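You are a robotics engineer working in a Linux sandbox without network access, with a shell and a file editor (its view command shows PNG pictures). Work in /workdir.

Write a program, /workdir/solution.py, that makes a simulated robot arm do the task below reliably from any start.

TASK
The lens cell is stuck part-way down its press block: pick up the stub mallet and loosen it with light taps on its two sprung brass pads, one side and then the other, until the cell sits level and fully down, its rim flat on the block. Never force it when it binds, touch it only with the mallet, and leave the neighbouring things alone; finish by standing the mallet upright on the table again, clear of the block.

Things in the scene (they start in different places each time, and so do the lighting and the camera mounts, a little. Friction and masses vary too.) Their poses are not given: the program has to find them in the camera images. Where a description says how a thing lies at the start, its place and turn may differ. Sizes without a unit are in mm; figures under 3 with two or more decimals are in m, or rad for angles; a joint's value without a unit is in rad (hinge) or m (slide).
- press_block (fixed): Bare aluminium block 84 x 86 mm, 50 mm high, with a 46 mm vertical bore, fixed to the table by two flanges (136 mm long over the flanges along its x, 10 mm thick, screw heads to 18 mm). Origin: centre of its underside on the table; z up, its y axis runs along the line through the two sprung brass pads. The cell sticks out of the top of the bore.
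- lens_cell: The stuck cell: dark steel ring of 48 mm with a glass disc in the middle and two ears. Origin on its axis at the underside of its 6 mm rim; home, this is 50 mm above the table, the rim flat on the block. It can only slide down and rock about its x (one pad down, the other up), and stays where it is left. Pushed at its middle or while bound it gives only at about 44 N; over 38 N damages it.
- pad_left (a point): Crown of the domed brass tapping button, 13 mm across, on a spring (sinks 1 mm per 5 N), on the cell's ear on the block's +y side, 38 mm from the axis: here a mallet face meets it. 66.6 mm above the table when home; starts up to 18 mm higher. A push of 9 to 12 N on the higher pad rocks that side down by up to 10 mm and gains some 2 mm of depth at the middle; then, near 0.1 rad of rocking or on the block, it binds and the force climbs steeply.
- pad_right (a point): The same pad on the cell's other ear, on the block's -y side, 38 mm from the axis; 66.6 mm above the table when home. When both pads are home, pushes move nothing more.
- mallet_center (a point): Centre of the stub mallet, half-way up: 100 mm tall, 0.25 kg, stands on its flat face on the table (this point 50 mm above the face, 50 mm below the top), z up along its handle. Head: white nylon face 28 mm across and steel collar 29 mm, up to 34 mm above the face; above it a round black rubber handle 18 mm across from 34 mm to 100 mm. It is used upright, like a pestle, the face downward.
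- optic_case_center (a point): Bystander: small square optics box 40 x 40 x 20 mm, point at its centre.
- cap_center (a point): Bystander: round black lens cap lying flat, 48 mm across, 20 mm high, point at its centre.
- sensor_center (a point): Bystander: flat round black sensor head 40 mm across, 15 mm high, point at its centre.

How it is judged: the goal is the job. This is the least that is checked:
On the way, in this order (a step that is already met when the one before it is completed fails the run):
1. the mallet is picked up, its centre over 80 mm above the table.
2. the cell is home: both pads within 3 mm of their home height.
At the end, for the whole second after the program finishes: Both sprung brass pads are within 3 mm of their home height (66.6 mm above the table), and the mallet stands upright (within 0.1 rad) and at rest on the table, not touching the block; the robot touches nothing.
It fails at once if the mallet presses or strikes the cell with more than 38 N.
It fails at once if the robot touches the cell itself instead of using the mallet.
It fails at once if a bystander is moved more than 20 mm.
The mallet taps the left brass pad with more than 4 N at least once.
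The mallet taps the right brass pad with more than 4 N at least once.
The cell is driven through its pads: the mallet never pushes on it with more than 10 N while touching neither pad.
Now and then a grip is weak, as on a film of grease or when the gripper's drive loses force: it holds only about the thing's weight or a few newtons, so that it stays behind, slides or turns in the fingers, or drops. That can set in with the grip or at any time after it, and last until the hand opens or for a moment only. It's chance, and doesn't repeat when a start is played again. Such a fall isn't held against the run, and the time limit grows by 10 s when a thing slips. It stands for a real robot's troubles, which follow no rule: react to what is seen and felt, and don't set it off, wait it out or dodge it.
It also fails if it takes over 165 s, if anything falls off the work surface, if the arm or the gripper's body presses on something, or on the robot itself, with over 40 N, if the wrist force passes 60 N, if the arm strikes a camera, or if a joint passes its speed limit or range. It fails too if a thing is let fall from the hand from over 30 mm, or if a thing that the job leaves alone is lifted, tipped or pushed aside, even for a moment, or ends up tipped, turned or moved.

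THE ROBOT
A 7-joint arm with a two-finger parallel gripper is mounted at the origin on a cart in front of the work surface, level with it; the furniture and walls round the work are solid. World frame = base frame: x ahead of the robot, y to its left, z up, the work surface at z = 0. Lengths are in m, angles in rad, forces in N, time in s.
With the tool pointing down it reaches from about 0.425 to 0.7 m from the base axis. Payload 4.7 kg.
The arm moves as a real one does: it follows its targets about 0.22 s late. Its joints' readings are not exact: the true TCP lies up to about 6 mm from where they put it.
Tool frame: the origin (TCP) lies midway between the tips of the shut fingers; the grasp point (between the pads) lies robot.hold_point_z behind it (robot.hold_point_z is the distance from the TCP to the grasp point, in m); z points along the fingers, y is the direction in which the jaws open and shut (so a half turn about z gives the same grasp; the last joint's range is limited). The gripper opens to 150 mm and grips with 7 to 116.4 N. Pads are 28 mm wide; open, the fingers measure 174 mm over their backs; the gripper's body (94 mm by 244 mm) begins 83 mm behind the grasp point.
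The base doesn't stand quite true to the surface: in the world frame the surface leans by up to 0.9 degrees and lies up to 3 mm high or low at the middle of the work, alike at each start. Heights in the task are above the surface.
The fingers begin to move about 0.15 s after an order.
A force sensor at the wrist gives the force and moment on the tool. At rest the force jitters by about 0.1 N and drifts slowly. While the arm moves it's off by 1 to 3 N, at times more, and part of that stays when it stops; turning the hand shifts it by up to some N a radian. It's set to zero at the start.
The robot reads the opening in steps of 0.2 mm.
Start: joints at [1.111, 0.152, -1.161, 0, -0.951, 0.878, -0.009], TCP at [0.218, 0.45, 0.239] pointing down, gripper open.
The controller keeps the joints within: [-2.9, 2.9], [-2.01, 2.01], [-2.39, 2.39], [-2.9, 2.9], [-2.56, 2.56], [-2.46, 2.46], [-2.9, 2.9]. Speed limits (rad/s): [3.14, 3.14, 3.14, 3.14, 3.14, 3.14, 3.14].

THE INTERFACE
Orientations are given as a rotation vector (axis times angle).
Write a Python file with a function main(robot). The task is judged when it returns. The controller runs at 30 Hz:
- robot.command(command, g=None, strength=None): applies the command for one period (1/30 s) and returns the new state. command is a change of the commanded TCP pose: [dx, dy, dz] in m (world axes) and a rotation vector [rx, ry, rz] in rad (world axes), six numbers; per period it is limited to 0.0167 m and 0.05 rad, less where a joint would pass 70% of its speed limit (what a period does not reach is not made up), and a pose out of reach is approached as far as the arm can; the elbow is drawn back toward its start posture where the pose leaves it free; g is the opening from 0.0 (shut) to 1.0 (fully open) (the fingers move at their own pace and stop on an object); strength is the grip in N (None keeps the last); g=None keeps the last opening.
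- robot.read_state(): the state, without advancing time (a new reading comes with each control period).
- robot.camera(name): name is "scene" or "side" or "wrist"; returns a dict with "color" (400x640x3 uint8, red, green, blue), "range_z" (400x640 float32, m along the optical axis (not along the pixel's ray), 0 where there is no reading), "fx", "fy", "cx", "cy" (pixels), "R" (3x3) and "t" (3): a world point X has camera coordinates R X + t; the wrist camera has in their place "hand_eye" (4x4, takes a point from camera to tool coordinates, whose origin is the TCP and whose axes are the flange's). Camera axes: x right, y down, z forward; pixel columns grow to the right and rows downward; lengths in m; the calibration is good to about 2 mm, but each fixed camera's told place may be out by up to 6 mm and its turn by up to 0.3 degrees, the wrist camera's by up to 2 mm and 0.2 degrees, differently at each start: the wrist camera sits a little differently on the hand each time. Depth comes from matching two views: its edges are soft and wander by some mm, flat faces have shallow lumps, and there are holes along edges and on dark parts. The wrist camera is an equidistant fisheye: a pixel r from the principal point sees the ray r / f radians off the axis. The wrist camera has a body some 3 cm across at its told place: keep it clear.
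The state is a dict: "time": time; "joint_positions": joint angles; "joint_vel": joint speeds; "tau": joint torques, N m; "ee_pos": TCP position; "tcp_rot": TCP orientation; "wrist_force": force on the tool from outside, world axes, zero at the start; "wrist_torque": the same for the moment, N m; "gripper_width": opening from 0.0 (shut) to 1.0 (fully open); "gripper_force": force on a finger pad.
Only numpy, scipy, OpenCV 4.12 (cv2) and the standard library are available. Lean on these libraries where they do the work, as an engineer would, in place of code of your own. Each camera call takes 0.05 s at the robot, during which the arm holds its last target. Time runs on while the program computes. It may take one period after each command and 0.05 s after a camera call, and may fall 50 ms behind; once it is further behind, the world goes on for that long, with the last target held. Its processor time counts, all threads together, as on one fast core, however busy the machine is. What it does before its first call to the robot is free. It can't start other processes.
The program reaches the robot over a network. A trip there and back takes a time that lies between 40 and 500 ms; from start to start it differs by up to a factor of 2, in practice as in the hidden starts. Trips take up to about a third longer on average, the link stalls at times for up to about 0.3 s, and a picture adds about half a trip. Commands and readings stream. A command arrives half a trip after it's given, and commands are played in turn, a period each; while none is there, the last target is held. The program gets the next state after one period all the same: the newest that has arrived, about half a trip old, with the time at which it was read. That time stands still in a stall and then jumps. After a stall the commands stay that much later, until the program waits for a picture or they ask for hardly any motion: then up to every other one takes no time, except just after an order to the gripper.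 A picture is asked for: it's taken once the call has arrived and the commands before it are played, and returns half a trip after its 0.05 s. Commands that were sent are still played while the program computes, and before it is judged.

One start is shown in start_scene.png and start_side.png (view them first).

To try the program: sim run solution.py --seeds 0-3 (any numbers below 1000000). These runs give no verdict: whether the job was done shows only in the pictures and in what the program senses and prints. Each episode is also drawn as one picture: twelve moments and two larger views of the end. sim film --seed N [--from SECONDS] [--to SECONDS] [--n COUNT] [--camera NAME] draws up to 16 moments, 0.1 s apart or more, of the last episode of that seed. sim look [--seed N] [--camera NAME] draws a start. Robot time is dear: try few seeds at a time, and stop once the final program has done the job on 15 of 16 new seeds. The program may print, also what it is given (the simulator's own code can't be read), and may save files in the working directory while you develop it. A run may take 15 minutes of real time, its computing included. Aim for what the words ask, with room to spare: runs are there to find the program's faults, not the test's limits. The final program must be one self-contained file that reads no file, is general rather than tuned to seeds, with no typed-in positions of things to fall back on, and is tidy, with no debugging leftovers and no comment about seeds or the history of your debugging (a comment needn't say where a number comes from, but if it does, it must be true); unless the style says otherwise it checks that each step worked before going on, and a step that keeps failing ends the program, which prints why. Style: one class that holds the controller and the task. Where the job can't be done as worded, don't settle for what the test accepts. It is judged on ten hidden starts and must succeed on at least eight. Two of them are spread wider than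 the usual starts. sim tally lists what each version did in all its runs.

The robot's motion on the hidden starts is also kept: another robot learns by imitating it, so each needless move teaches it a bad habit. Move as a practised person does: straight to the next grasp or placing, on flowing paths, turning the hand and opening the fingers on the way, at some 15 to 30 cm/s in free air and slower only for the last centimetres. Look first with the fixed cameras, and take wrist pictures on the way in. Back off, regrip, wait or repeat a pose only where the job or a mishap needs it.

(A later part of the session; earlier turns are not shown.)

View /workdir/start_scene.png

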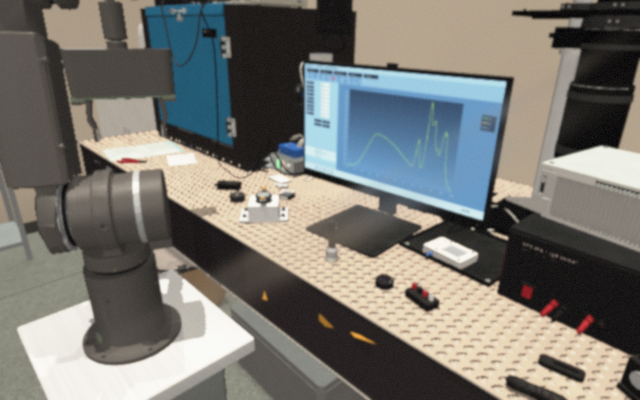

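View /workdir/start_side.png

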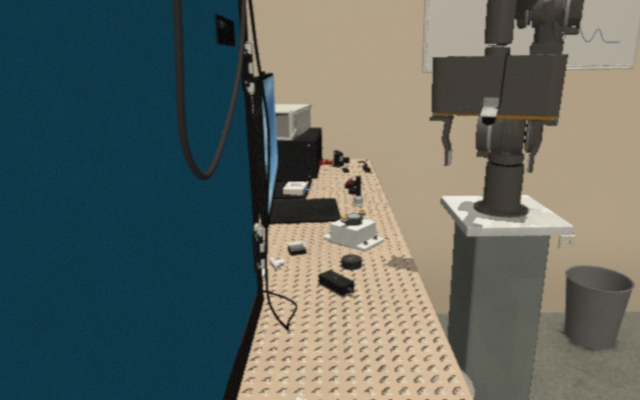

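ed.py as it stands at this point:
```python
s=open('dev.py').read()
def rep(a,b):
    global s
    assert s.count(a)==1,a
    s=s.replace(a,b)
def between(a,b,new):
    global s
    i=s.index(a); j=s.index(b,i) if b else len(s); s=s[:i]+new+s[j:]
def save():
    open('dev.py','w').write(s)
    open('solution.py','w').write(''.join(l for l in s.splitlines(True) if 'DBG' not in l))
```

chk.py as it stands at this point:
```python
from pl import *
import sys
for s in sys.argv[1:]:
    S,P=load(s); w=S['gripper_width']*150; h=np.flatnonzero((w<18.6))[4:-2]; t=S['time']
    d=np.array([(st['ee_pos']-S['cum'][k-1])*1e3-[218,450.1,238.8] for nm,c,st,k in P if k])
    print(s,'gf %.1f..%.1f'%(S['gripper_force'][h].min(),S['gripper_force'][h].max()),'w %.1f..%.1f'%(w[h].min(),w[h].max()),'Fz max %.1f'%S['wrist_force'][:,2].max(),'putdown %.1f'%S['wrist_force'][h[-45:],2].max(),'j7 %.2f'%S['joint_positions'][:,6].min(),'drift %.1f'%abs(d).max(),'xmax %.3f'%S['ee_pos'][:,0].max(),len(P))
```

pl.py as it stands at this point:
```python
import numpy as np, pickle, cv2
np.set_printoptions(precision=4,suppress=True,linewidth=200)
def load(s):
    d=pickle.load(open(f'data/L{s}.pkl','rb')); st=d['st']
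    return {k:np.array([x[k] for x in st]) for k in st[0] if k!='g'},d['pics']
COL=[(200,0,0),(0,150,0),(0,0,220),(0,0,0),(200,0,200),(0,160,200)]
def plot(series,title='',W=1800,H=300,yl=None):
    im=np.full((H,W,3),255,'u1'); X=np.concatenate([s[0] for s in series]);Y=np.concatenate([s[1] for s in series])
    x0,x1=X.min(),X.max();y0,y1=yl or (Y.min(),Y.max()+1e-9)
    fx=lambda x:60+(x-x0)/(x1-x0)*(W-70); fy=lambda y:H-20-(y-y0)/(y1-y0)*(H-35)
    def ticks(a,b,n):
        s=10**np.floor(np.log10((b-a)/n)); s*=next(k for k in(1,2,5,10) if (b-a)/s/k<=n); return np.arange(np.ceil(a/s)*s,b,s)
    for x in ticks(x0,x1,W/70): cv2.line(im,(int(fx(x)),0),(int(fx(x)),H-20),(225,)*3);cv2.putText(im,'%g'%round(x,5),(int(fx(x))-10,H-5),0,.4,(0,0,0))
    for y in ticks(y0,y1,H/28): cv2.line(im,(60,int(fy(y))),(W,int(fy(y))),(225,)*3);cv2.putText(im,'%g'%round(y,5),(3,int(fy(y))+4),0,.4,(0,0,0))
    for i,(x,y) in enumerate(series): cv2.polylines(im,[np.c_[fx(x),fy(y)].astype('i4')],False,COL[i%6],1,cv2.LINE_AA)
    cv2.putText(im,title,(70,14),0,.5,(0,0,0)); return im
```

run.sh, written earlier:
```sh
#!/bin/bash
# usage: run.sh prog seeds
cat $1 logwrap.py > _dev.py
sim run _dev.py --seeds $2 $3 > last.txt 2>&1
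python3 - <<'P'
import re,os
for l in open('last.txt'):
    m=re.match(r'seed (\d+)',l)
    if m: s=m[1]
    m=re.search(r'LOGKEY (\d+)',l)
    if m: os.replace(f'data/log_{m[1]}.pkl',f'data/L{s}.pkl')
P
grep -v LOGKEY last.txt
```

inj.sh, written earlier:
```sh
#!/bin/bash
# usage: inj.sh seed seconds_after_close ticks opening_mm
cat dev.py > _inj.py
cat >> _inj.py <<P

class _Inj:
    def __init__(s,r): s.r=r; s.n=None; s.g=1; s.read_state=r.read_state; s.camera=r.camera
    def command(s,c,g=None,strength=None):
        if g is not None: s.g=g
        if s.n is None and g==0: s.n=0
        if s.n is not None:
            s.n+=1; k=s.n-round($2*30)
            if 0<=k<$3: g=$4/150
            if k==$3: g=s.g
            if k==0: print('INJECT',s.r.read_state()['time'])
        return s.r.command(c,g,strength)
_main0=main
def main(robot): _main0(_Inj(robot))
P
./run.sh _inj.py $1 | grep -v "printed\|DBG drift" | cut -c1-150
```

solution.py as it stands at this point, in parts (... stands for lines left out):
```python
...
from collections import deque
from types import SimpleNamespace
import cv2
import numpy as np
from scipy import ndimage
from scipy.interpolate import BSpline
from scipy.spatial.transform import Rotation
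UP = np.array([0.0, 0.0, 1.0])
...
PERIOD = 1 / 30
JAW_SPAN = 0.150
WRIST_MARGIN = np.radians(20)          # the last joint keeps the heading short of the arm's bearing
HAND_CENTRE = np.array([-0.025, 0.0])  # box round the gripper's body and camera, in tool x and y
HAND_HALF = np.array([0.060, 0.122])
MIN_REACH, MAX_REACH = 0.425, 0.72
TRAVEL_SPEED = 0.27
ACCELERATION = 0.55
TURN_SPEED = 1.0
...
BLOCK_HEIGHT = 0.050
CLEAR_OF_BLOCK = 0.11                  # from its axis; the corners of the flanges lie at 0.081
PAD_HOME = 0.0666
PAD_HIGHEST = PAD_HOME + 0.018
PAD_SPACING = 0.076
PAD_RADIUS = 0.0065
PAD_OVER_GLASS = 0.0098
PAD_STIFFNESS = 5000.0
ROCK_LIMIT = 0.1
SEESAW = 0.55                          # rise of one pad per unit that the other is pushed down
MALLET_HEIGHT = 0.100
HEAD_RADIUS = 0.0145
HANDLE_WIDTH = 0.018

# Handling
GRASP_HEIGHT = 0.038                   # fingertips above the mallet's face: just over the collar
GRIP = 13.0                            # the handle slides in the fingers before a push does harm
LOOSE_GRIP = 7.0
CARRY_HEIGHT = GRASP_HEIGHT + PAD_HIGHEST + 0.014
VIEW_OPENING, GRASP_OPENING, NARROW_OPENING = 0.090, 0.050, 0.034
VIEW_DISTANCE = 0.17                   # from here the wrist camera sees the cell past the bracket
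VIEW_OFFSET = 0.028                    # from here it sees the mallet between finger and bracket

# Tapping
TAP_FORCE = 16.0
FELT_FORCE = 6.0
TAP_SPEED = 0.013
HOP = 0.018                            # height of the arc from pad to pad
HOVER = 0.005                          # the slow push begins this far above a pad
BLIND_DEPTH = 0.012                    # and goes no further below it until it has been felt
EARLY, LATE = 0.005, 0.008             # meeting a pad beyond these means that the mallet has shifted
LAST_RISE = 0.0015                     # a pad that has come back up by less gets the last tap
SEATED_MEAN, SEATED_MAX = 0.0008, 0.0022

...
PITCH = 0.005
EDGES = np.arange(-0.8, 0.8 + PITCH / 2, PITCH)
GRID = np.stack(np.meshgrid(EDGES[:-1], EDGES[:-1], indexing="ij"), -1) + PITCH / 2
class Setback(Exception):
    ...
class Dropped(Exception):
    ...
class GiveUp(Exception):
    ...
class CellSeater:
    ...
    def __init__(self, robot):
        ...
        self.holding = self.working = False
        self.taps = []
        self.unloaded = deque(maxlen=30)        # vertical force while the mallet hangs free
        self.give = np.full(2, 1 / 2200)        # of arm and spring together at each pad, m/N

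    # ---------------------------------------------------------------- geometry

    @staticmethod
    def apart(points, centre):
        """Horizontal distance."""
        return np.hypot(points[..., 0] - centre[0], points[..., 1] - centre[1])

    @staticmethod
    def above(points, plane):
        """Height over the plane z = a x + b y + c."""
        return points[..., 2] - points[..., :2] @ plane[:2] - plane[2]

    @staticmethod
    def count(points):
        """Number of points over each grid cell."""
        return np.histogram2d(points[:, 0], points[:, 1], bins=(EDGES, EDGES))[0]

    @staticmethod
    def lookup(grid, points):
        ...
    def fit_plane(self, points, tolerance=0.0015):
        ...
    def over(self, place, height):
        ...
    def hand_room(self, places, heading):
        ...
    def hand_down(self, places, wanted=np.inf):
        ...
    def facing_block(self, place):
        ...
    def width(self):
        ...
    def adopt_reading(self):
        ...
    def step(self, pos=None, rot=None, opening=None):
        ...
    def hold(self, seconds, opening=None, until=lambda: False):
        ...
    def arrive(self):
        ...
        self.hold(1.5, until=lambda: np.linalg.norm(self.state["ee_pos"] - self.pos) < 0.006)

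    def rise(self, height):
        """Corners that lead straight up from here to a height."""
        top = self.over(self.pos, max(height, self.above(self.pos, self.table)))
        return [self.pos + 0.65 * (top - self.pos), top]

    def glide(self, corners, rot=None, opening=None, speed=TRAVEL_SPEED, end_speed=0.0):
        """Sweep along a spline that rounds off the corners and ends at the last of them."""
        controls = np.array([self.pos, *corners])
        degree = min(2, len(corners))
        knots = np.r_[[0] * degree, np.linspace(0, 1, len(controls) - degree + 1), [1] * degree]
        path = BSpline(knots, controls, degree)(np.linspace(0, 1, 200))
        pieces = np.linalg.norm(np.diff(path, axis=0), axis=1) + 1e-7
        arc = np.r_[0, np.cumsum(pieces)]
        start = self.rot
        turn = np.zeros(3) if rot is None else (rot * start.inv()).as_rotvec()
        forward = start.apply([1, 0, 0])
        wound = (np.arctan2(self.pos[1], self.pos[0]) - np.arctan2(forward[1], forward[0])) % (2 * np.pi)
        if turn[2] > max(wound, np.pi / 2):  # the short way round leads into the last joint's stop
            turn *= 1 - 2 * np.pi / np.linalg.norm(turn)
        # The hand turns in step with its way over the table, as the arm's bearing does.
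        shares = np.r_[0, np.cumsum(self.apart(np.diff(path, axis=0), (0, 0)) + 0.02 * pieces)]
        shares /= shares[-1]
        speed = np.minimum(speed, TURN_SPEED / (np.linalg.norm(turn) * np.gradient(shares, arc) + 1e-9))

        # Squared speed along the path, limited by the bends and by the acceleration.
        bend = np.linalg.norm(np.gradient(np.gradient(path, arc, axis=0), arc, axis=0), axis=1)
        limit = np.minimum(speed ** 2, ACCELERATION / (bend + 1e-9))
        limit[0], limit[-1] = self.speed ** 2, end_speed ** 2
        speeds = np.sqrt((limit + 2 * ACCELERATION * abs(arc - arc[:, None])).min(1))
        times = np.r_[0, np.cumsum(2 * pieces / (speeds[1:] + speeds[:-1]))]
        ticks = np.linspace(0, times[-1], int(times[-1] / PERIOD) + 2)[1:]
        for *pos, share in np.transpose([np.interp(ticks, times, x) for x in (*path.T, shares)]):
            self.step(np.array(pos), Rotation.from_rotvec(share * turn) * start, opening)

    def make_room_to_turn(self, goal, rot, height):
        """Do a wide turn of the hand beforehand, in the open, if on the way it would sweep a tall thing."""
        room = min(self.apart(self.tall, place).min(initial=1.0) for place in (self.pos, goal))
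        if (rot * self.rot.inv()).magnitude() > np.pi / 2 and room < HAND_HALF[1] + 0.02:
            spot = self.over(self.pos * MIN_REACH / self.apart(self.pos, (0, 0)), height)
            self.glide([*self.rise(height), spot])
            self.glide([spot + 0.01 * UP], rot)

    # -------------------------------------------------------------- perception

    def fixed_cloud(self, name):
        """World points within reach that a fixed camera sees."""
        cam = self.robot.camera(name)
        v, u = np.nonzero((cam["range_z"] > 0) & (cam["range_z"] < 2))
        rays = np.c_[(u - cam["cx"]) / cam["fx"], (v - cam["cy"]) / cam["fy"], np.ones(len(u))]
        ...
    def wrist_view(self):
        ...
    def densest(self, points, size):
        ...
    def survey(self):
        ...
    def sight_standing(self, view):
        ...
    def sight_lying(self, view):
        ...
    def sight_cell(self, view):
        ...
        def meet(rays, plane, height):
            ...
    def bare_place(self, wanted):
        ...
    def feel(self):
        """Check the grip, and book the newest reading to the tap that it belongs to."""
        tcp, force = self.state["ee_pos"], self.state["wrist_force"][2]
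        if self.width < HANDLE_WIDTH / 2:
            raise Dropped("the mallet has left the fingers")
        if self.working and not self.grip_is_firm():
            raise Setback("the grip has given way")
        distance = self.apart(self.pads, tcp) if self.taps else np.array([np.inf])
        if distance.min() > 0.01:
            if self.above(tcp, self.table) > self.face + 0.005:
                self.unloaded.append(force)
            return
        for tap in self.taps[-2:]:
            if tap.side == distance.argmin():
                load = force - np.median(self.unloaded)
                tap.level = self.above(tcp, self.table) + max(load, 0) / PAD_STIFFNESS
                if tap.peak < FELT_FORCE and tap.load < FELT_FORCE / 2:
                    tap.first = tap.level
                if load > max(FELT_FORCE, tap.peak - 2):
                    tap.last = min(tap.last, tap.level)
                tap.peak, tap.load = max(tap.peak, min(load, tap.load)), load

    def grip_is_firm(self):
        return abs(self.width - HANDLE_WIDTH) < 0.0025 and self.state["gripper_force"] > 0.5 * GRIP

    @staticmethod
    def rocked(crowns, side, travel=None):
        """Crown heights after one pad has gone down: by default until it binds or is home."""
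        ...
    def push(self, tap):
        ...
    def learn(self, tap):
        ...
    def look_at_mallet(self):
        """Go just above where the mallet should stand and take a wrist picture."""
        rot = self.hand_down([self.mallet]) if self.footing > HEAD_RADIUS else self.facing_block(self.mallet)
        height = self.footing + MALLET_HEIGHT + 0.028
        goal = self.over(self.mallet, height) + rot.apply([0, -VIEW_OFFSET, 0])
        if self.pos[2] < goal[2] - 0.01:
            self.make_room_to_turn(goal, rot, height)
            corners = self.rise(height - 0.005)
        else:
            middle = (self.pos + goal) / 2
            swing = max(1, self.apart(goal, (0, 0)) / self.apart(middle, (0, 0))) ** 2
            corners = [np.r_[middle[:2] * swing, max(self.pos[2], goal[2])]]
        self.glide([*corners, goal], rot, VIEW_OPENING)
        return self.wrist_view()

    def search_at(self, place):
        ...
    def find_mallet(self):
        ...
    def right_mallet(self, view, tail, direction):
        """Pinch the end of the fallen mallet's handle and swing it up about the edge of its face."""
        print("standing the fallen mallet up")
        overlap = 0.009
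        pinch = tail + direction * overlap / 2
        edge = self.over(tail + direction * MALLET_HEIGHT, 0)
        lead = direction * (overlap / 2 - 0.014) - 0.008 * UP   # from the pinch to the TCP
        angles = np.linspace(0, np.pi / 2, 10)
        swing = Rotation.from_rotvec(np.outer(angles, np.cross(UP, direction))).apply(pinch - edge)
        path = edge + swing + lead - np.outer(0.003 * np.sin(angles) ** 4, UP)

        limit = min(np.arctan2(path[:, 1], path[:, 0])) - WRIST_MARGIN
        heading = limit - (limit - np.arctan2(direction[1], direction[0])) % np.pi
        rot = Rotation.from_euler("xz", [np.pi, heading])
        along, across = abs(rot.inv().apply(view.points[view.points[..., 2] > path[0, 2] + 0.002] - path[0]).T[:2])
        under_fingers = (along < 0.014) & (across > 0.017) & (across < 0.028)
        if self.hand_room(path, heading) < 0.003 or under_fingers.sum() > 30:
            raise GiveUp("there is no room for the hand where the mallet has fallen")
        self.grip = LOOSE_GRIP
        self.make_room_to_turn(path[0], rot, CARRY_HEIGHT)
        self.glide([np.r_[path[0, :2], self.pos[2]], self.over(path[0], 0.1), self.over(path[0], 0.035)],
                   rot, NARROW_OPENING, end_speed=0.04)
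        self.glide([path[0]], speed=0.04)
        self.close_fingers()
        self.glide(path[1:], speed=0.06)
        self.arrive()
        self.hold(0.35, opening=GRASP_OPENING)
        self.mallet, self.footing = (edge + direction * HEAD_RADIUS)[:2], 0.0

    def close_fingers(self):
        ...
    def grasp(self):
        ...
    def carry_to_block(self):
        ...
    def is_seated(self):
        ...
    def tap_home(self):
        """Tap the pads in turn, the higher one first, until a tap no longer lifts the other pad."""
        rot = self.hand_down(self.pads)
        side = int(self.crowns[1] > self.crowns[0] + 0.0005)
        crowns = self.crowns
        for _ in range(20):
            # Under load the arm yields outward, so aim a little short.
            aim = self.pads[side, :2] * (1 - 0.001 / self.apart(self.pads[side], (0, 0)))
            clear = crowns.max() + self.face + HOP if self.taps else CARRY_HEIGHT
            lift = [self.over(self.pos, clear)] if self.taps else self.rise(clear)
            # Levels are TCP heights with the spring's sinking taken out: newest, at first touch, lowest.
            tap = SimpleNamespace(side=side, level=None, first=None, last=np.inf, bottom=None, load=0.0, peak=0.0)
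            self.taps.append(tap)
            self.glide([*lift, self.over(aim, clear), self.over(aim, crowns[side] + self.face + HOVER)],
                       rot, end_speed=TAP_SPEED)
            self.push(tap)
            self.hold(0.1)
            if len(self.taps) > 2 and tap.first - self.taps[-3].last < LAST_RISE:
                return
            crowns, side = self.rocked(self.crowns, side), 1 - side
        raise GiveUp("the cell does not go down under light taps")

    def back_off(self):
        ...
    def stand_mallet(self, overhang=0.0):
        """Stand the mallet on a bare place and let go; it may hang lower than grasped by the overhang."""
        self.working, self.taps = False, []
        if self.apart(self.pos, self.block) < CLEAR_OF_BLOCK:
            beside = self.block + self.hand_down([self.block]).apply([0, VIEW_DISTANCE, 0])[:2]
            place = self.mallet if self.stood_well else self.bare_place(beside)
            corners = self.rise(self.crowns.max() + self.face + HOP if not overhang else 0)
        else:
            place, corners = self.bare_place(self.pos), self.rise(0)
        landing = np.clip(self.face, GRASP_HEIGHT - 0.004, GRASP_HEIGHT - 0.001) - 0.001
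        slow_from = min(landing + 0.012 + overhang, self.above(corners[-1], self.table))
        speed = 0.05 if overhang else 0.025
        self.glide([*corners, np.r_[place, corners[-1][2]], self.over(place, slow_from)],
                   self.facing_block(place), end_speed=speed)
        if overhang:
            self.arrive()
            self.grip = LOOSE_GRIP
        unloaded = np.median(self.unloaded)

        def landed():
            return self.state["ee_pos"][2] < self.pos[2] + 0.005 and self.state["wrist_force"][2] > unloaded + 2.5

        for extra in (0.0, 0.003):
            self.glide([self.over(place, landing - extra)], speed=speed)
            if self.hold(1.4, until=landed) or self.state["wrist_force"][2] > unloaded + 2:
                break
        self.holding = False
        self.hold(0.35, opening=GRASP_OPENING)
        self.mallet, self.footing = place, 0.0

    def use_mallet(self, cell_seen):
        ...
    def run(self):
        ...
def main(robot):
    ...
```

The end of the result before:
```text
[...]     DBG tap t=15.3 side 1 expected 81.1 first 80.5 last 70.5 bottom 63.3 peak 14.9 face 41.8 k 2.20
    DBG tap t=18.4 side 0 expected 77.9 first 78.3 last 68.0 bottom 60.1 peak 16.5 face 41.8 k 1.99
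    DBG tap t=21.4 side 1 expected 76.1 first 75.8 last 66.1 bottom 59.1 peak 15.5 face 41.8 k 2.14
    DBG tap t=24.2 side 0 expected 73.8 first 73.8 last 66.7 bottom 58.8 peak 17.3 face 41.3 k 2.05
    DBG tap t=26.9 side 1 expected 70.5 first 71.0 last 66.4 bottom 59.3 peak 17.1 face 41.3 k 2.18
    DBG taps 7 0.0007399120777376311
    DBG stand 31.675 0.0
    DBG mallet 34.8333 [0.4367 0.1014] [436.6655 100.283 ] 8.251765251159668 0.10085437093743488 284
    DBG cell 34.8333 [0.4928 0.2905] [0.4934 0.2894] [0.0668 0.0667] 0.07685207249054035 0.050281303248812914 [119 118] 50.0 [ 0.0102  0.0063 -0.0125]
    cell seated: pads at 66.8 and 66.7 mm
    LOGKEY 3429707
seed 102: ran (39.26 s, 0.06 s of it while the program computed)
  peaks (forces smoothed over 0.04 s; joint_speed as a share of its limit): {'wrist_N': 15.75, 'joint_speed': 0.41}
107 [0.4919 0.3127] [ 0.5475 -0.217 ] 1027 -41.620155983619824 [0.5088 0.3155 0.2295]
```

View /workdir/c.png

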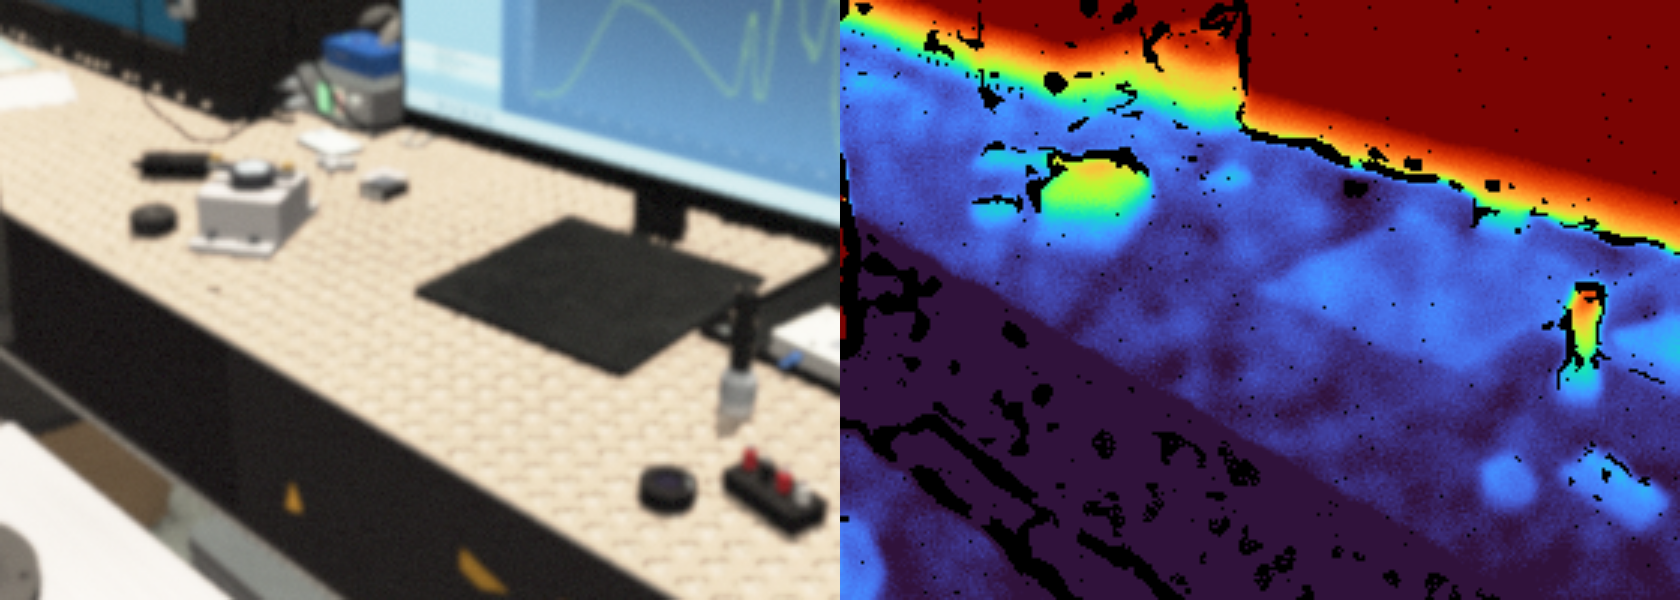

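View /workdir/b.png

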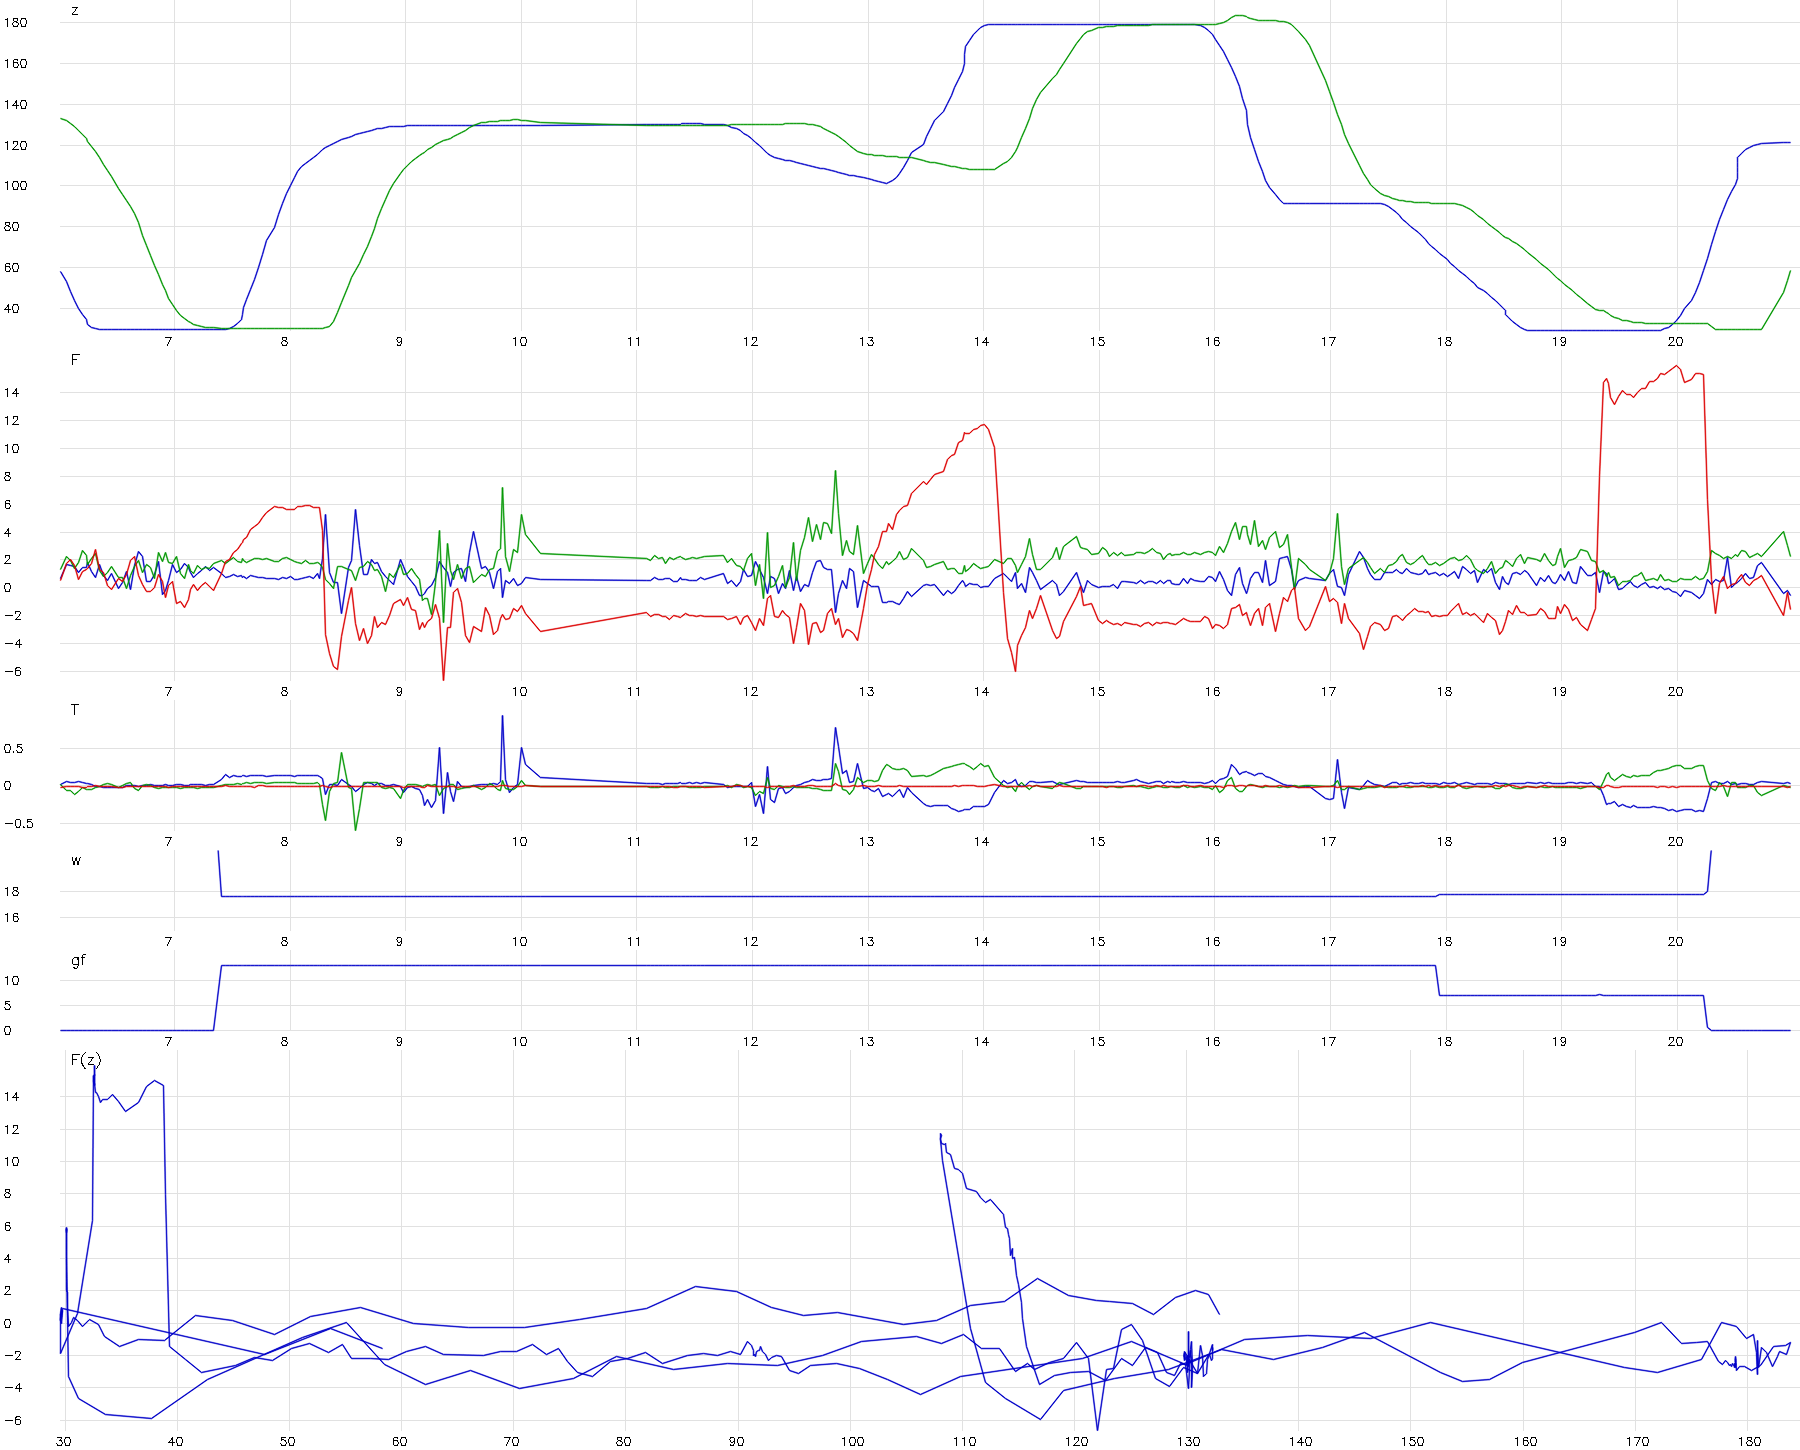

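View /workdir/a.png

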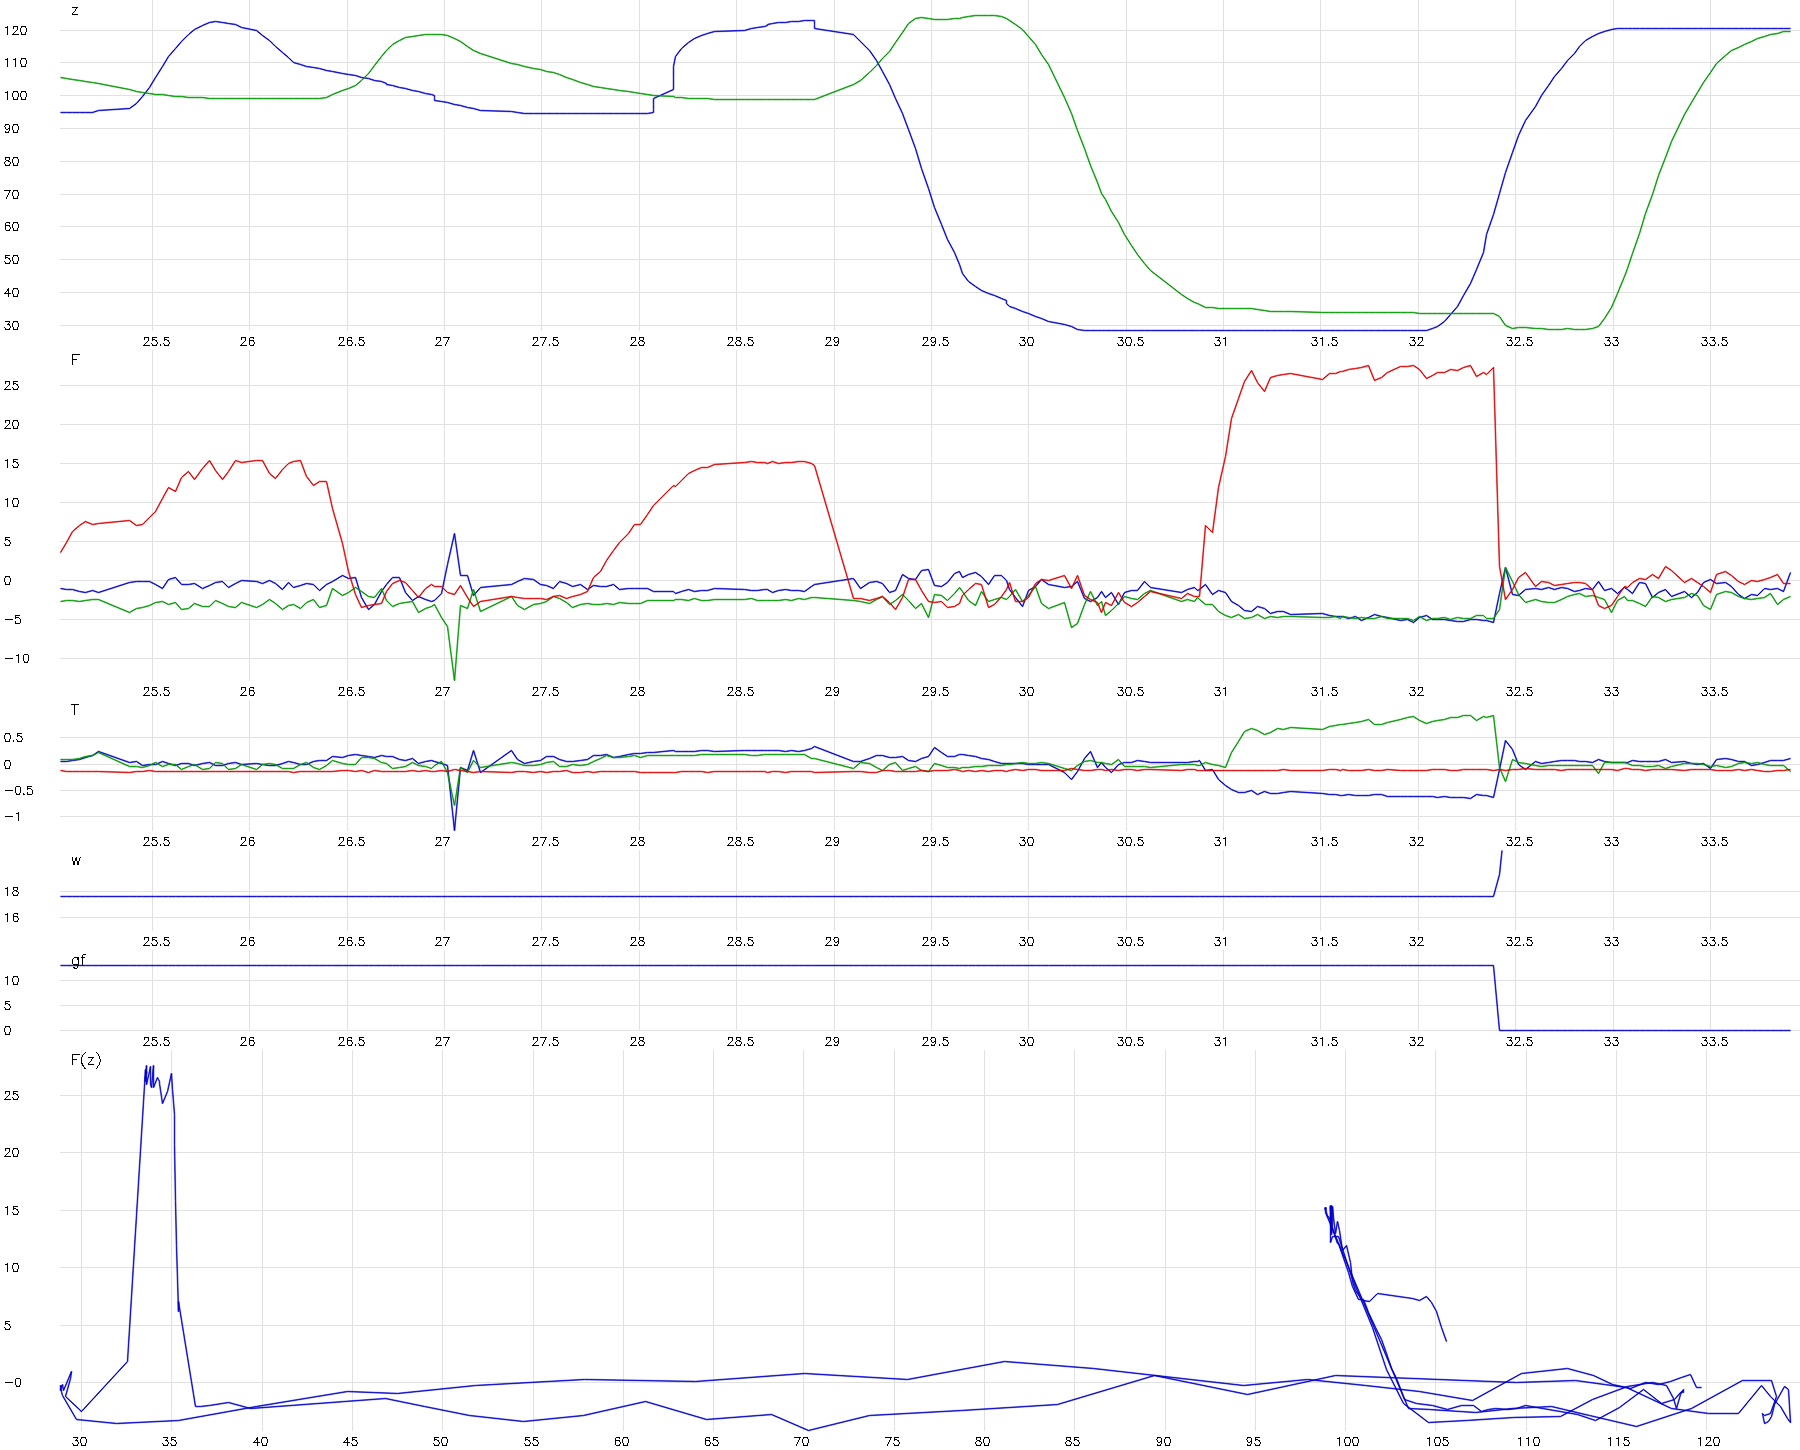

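```bash
cd /workdir; python3 - <<'E'
from ed import *
between("    def glide(self","    # -------------------------------------------------------------- perception",'''    def turn_to(self, rot):
        """Rotation vector to an orientation, the way round that the last joint allows."""
        turn = (rot * self.rot.inv()).as_rotvec()
        to_stop = (np.arctan2(self.pos[1], self.pos[0]) - self.heading(self.rot)) % (2 * np.pi)
        return turn * (1 - 2 * np.pi / np.linalg.norm(turn)) if turn[2] > max(to_stop, np.pi / 2) else turn

    def bow_clear(self, path, shares, turn):
        """Bow a path toward the base as far as the turning hand needs to miss the tall things."""
        headings = self.heading(self.rot) + shares * turn[2]
        needed = min(self.hand_room([path[i]], headings[i]) for i in (0, -1)) - 0.004
        checks = np.searchsorted(shares, np.linspace(0.04, 0.96, 16))
        inward = path * [-1, -1, 0] * (np.sin(np.pi * shares) / self.apart(path, (0, 0)))[:, None]
        for bow in np.arange(0, 0.2, 0.015):
            bowed = path + bow * inward
            if all(self.hand_room([bowed[i]], headings[i]) >= needed for i in checks):
                if bow: print("DBG bow", bow, needed)
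                return bowed
        raise GiveUp("the hand has no room on its way")

    def glide(self, corners, rot=None, opening=None, speed=TRAVEL_SPEED, end_speed=0.0):
        """Sweep along a spline that rounds off the corners and ends at the last of them."""
        controls = np.array([self.pos, *corners])
        degree = min(2, len(corners))
        knots = np.r_[[0] * degree, np.linspace(0, 1, len(controls) - degree + 1), [1] * degree]
        path = BSpline(knots, controls, degree)(np.linspace(0, 1, 200))

        # The hand turns in step with its way over the table, as the arm's bearing does.
        shares = np.r_[0, np.cumsum(self.apart(np.diff(path, axis=0), (0, 0)) + 1e-7)]
        shares /= shares[-1]
        start, turn = self.rot, np.zeros(3)
        if rot is not None:
            turn = self.turn_to(rot)
            path = self.bow_clear(path, shares, turn)
        pieces = np.linalg.norm(np.diff(path, axis=0), axis=1) + 1e-7
        arc = np.r_[0, np.cumsum(pieces)]

        # Squared speed along the path, limited by the turning, the bends and the acceleration.
        speed = np.minimum(speed, TURN_SPEED / (np.linalg.norm(turn) * np.gradient(shares, arc) + 1e-9))
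        bend = np.linalg.norm(np.gradient(np.gradient(path, arc, axis=0), arc, axis=0), axis=1)
        limit = np.minimum(speed ** 2, ACCELERATION / (bend + 1e-9))
        limit[0], limit[-1] = self.speed ** 2, end_speed ** 2
        speeds = np.sqrt((limit + 2 * ACCELERATION * abs(arc - arc[:, None])).min(1))
        times = np.r_[0, np.cumsum(2 * pieces / (speeds[1:] + speeds[:-1]))]
        ticks = np.linspace(0, times[-1], int(times[-1] / PERIOD) + 2)[1:]
        for *pos, share in np.transpose([np.interp(ticks, times, x) for x in (*path.T, shares)]):
            self.step(np.array(pos), Rotation.from_rotvec(share * turn) * start, opening)

''')
rep("            self.make_room_to_turn(goal, rot, height)\n","")
rep("        self.make_room_to_turn(path[0], rot, CARRY_HEIGHT)\n","")
rep('''    @staticmethod
    def count(''','''    @staticmethod
    def heading(rot):
        """Direction of the tool's x axis, seen from above."""
        return rot.as_euler("xyz")[2]

    @staticmethod
    def count(''')
rep("swing = max(1, self.apart(goal, (0, 0)) / self.apart(middle, (0, 0))) ** 2","swing = max(1, 2 * (MIN_REACH + 0.02) / self.apart(middle, (0, 0)) - 1)")
rep("landing = np.clip(self.face, GRASP_HEIGHT - 0.004, GRASP_HEIGHT - 0.001) - 0.001","landing = max(self.face - 0.001, GRASP_HEIGHT - 0.005)")
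between("        rot = self.hand_down(self.pads)","            clear = crowns.max()",'''        rot = self.hand_down(self.pads)
        # Close to a tall thing the hand leans back a little.
        lean = np.clip((0.01 - self.hand_room(self.pads, self.heading(rot))) / BODY_OVER_FACE, 0, 0.12)
        print("DBG lean", lean, self.hand_room(self.pads, self.heading(rot)), self.pads[:, 0].max())
        rot *= Rotation.from_euler("y", lean)
        aims = self.pads - rot.apply([AIM_SHORT, 0, self.face + PAD_RADIUS])
        side = int(self.crowns[1] > self.crowns[0] + 0.0005)
        crowns, rise = self.crowns, np.inf
        for _ in range(20):
            aim = aims[side]
''')
rep("tap = SimpleNamespace(side=side, level=None, first=None, last=np.inf, bottom=None, load=0.0, peak=0.0)","tap = SimpleNamespace(side=side, aim=aim, level=None, first=None, last=np.inf,\n                                  bottom=None, load=0.0, peak=0.0)")
between("            if len(self.taps) > 2 and","            crowns, side = self.rocked",'''            if len(self.taps) > 2:
                same, other = self.taps[-3:-1]
                was_down = same.last < other.last + 0.001 or rise < LAST_RISE
                rise = tap.first - same.last
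                if was_down and rise < LAST_RISE:
                    print("DBG taps", len(self.taps), rise)
                    return
''')
between("        distance = self.apart(self.pads, tcp)","    def grip_is_firm",'''        tap = next((tap for tap in self.taps[-2:] if self.apart(tcp, tap.aim) < 0.01), None)
        if tap is None:
            if self.above(tcp, self.table) > self.face + 0.005:
                self.unloaded.append(force)
            return
        load = force - np.median(self.unloaded)
        tap.level = self.above(tcp, self.table) + max(load, 0) / PAD_STIFFNESS
        if tap.peak < FELT_FORCE and tap.load < FELT_FORCE / 2:
            tap.first = tap.level
        if load > max(FELT_FORCE, tap.peak - 2):
            tap.last = min(tap.last, tap.level)
        tap.peak, tap.load = max(tap.peak, min(load, tap.load)), load

''')
rep("LOOSE_GRIP = 7.0\n","LOOSE_GRIP = 7.0\nBODY_OVER_FACE = GRASP_HEIGHT + 0.094\n")
rep("HOP = 0.018 ","AIM_SHORT = 0.001                      # under load the arm yields outward\nHOP = 0.018 ")
save()
E
./run.sh dev.py 107 | grep -v "drawn\|printed\|DBG drift\|DBG tap \|DBG cell\|DBG grasp" | cut -c1-150;./run.sh dev.py 4 | grep -v "printed\|DBG drift\|DBG grasp" | cut -c1-150; ./run.sh dev.py 0-1 | grep -v "drawn\|printed\|DBG drift\|DBG tap \|DBG cell\|DBG grasp" | cut -c1-150; python3 chk.py 107 4 0 1
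```

```text
seed 107: ran (38.15 s, 0.07 s of it while the program computed)
  peaks (forces smoothed over 0.04 s; joint_speed as a share of its limit): {'wrist_N': 14.68, 'joint_speed': 0.34}
    DBG mallet 5.875 [ 0.5475 -0.217 ] [ 544.1639 -215.864 ] 8.706250190734863 0.10056868674401492 287
    DBG lean 0.0 0.03 0.5139511588152622
    DBG taps 6 0.000407017724155731
    DBG room 0.045
    DBG stand 33.2417 0.0
    DBG mallet 36.475 [0.5925 0.1575] [591.5571 160.3192] 8.296186447143555 0.10041185385948695 282
    cell seated: pads at 66.3 and 66.7 mm
1 run
seed 4: ran (37.07 s, 0.11 s of it while the program computed)
  peaks (forces smoothed over 0.04 s; joint_speed as a share of its limit): {'wrist_N': 16.12, 'joint_speed': 0.42}
    DBG mallet 4.5583 [0.4606 0.033 ] [458.5625  29.2987] 8.71579360961914 0.10012865794894588 257
    DBG cell 4.5583 [0.5894 0.2278] [0.593  0.2319] [0.0764 0.0767] 0.076766937053096 0.04989572387958025 [115  89] 49.0 [ 0.0098  0.0058 -0.0127]
    DBG lean 0.0 0.022303170981262832 0.6247977118044715
    DBG tap t=11.9 side 0 expected 76.4 first 76.4 last 71.6 bottom 64.4 peak 14.3 face 37.4 k 2.20
    DBG tap t=14.8 side 1 expected 79.3 first 79.2 last 69.3 bottom 62.2 peak 13.7 face 37.4 k 2.20
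    DBG tap t=17.8 side 0 expected 77.1 first 76.8 last 68.3 bottom 59.5 peak 10.6 face 37.4 k 2.08
    DBG tap t=20.6 side 1 expected 74.0 first 74.0 last 65.9 bottom 58.8 peak 13.1 face 37.4 k 2.05
    DBG tap t=23.5 side 0 expected 73.4 first 73.0 last 66.9 bottom 57.4 peak 14.7 face 36.7 k 1.74
    DBG tap t=25.9 side 1 expected 69.9 first 70.4 last 66.8 bottom 58.3 peak 15.1 face 36.7 k 1.94
    DBG tap t=28.5 side 0 expected 68.9 first 69.4 last 66.7 bottom 56.9 peak 18.3 face 36.7 k 1.64
    DBG taps 8 0.0010627592826726873
    DBG stand 32.65 0.0
    DBG mallet 35.4917 [0.4586 0.0293] [458.3904  28.1083] 8.62586498260498 0.10032541157065995 248
    DBG cell 35.4917 [0.593  0.2319] [0.5938 0.2311] [0.0676 0.0662] 0.07718509315146974 0.05000971706711084 [120  91] 49.0 [ 0.0091  0.0052 -0.0123]
    cell seated: pads at 67.6 and 66.2 mm
seed 4 drawn, picture: /workdir/pics/film_42_4.png
1 run
seed 0: ran (37.17 s, 0.14 s of it while the program computed)
  peaks (forces smoothed over 0.04 s; joint_speed as a share of its limit): {'wrist_N': 16.54, 'joint_speed': 0.46}
    DBG mallet 5.0667 [ 0.4229 -0.0227] [424.3822 -15.5541] 8.629837989807129 0.1003948030183375 301
    DBG lean 0.0 0.03 0.4608326871636258
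    DBG taps 7 0.00033645861708173075
    DBG stand 32.2917 0.0
    DBG mallet 35.5167 [ 0.4244 -0.0156] [426.3701 -16.6195] 8.900527000427246 0.10006613976934269 261
    cell seated: pads at 66.6 and 66.2 mm
seed 1: ran (32.73 s, 0.12 s of it while the program computed)
  peaks (forces smoothed over 0.04 s; joint_speed as a share of its limit): {'wrist_N': 14.31, 'joint_speed': 0.38}
    DBG mallet 5.0833 [ 0.4557 -0.1317] [ 453.7856 -129.8348] 8.5160551071167 0.09949830010336877 303
    DBG lean 0.0 0.03 0.5930622811583601
    DBG taps 5 0.0001496342444974319
    DBG room 0.045
    DBG stand 28.4917 0.0
    DBG mallet 31.175 [0.4625 0.0975] [461.8989  98.1241] 8.726690292358398 0.09963489609547259 334
    cell seated: pads at 66.6 and 67.0 mm
2 run
107 gf 13.0..13.0 w 17.6..17.6 Fz max 14.8 putdown 7.0 j7 -2.82 drift 1.0 xmax 0.596 4
4 gf 13.0..13.0 w 17.6..17.6 Fz max 15.9 putdown 15.5 j7 -2.80 drift 0.9 xmax 0.627 3
0 gf 6.7..13.0 w 17.6..17.8 Fz max 16.4 putdown 7.2 j7 -2.80 drift 0.3 xmax 0.463 3
1 gf 12.9..13.0 w 17.6..17.6 Fz max 14.6 putdown 13.1 j7 -2.82 drift 2.5 xmax 0.596 4
```

```bash
cd /workdir; python3 - <<'E'
from pl import *
S,P=load(0); m=(S['gripper_width']*150<18.6)&(S['gripper_force']<12); print(S['time'][m],S['gripper_force'][m])
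E
sed 's/(0.01 - self.hand_room(self.pads/(0.04 - self.hand_room(self.pads/' dev.py > _lean.py; F='drawn\|printed\|DBG drift\|DBG cell\|DBG grasp\|DBG bright'
./run.sh _lean.py 4 | grep -v "$F" | cut -c1-150
python3 - <<'E'
from pl import *
from scipy.spatial.transform import Rotation as R
S,P=load(4); i=np.searchsorted(S['time'],15); print('tool z',R.from_rotvec(S['tcp_rot'][i]).apply([0,0,1]))
E
./inj.sh 102 1.2 28 18.3 | grep -v "$F\|DBG tap "; ./inj.sh 105 2.2 12 19 | grep -v "$F\|DBG tap "
```

```text
[7.5417 7.575  7.5917 7.5917 7.5917 7.5917 7.625  7.6583 7.6917 7.725  7.7583 7.7917 7.825  7.9667 8.     8.0333 8.0667 8.0833 8.0833 8.0833 8.1083 8.1417 8.175  8.2083 8.2417 8.275  8.3083 8.3917] [10.5582  7.4838  7.0717  7.0717  7.0717  7.0717  6.779   6.7073  6.6896  6.6849  6.6838  6.6836  6.6839  6.6834  6.6833  6.6836  6.6836  6.6835  6.6835  6.6835  6.6836  6.6835  6.6838  6.6837
  6.6832  6.6835  6.6834  6.6832]
seed 4: ran (34.34 s, 0.12 s of it while the program computed)
  peaks (forces smoothed over 0.04 s; joint_speed as a share of its limit): {'wrist_N': 15.04, 'joint_speed': 0.42}
    DBG mallet 4.5583 [0.4606 0.033 ] [458.5625  29.2987] 8.71579360961914 0.10012865794894588 257
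    DBG lean 0.12 0.022303170981262832 0.6247977118044715
    DBG tap t=11.9 side 0 expected 76.4 first 76.4 last 71.5 bottom 64.4 peak 14.8 face 37.4 k 2.20
    DBG tap t=14.9 side 1 expected 79.4 first 79.2 last 69.7 bottom 62.1 peak 14.0 face 37.4 k 2.20
    DBG tap t=17.7 side 0 expected 76.7 first 76.8 last 68.4 bottom 59.9 peak 11.6 face 37.4 k 2.15
    DBG tap t=20.6 side 1 expected 74.4 first 74.6 last 66.2 bottom 58.6 peak 13.7 face 37.4 k 2.01
    DBG tap t=23.3 side 0 expected 73.4 first 73.2 last 66.4 bottom 57.5 peak 13.0 face 37.0 k 1.77
    DBG tap t=25.9 side 1 expected 70.6 first 70.9 last 66.3 bottom 58.2 peak 14.6 face 36.8 k 1.90
    DBG taps 7 0.0004457565219613546
    DBG stand 30.0833 0.0
    DBG mallet 32.7167 [0.4586 0.0293] [457.6848  28.9397] 8.841035842895508 0.10003107427475935 269
    cell seated: pads at 67.0 and 66.1 mm
1 run
tool z [ 0.119  -0.0015 -0.9929]
seed 102: ran (48.53 s, 0.14 s of it while the program computed)
  peaks (forces smoothed over 0.04 s; joint_speed as a share of its limit): {'wrist_N': 13.61, 'joint_speed': 0.43}
    DBG mallet 5.1667 [ 0.4623 -0.0618] [459.7126 -61.1253] 8.890771865844727 0.10070711196967133 310
    INJECT 7.6167
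    8.3 s: the grip has given way
    9.4 s: the mallet has left the fingers
    DBG mallet 11.5333 [ 0.4597 -0.0611] [458.7757 -62.2383] 9.126802444458008 0.10043238805992279 318
    DBG lean 0.0 0.03 0.49123785136053255
    DBG taps 8 0.001332514749025418
    DBG room 0.045
    DBG stand 43.5833 0.0
    DBG mallet 46.8333 [0.4425 0.0375] [441.5554  35.9851] 8.91043472290039 0.10050917706418365 289
    cell seated: pads at 67.2 and 66.5 mm
1 run
seed 105: ran (60.31 s, 0.07 s of it while the program computed)
  peaks (forces smoothed over 0.04 s; joint_speed as a share of its limit): {'wrist_N': 13.58, 'joint_speed': 0.37}
    DBG mallet 5.2667 [ 0.4156 -0.1364] [ 418.6143 -130.9386] 8.400890350341797 0.10024707922899537 253
    INJECT 8.65
    9.4 s: the grip has given way
    9.9 s: the mallet has left the fingers
    DBG lying [[0.4222 0.4097]] 0.07475461074377329 0.03394993945433691 0.04160000505602264 0.021151477184582598 0.02076823406247392
    DBG lying [[0.4463 0.0612]] 0.10484017951239205 0.01651360398803982 0.021544906083002704 0.01971196766032906 0.02912166858466225
    standing the fallen mallet up
    DBG mallet 24.7 [0.4364 0.0052] [431.8199   3.185 ] 8.888221740722656 0.10028041542065412 290
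    DBG lean 0.0 0.03 0.44214716619919253
    DBG taps 8 0.001423598461783332
    DBG room 0.045
    DBG stand 55.6667 0.0
    DBG mallet 58.65 [0.4625 0.1175] [463.8667 117.9936] 9.012758255004883 0.10032013220160685 289
    cell seated: pads at 67.1 and 66.6 mm
1 run
```

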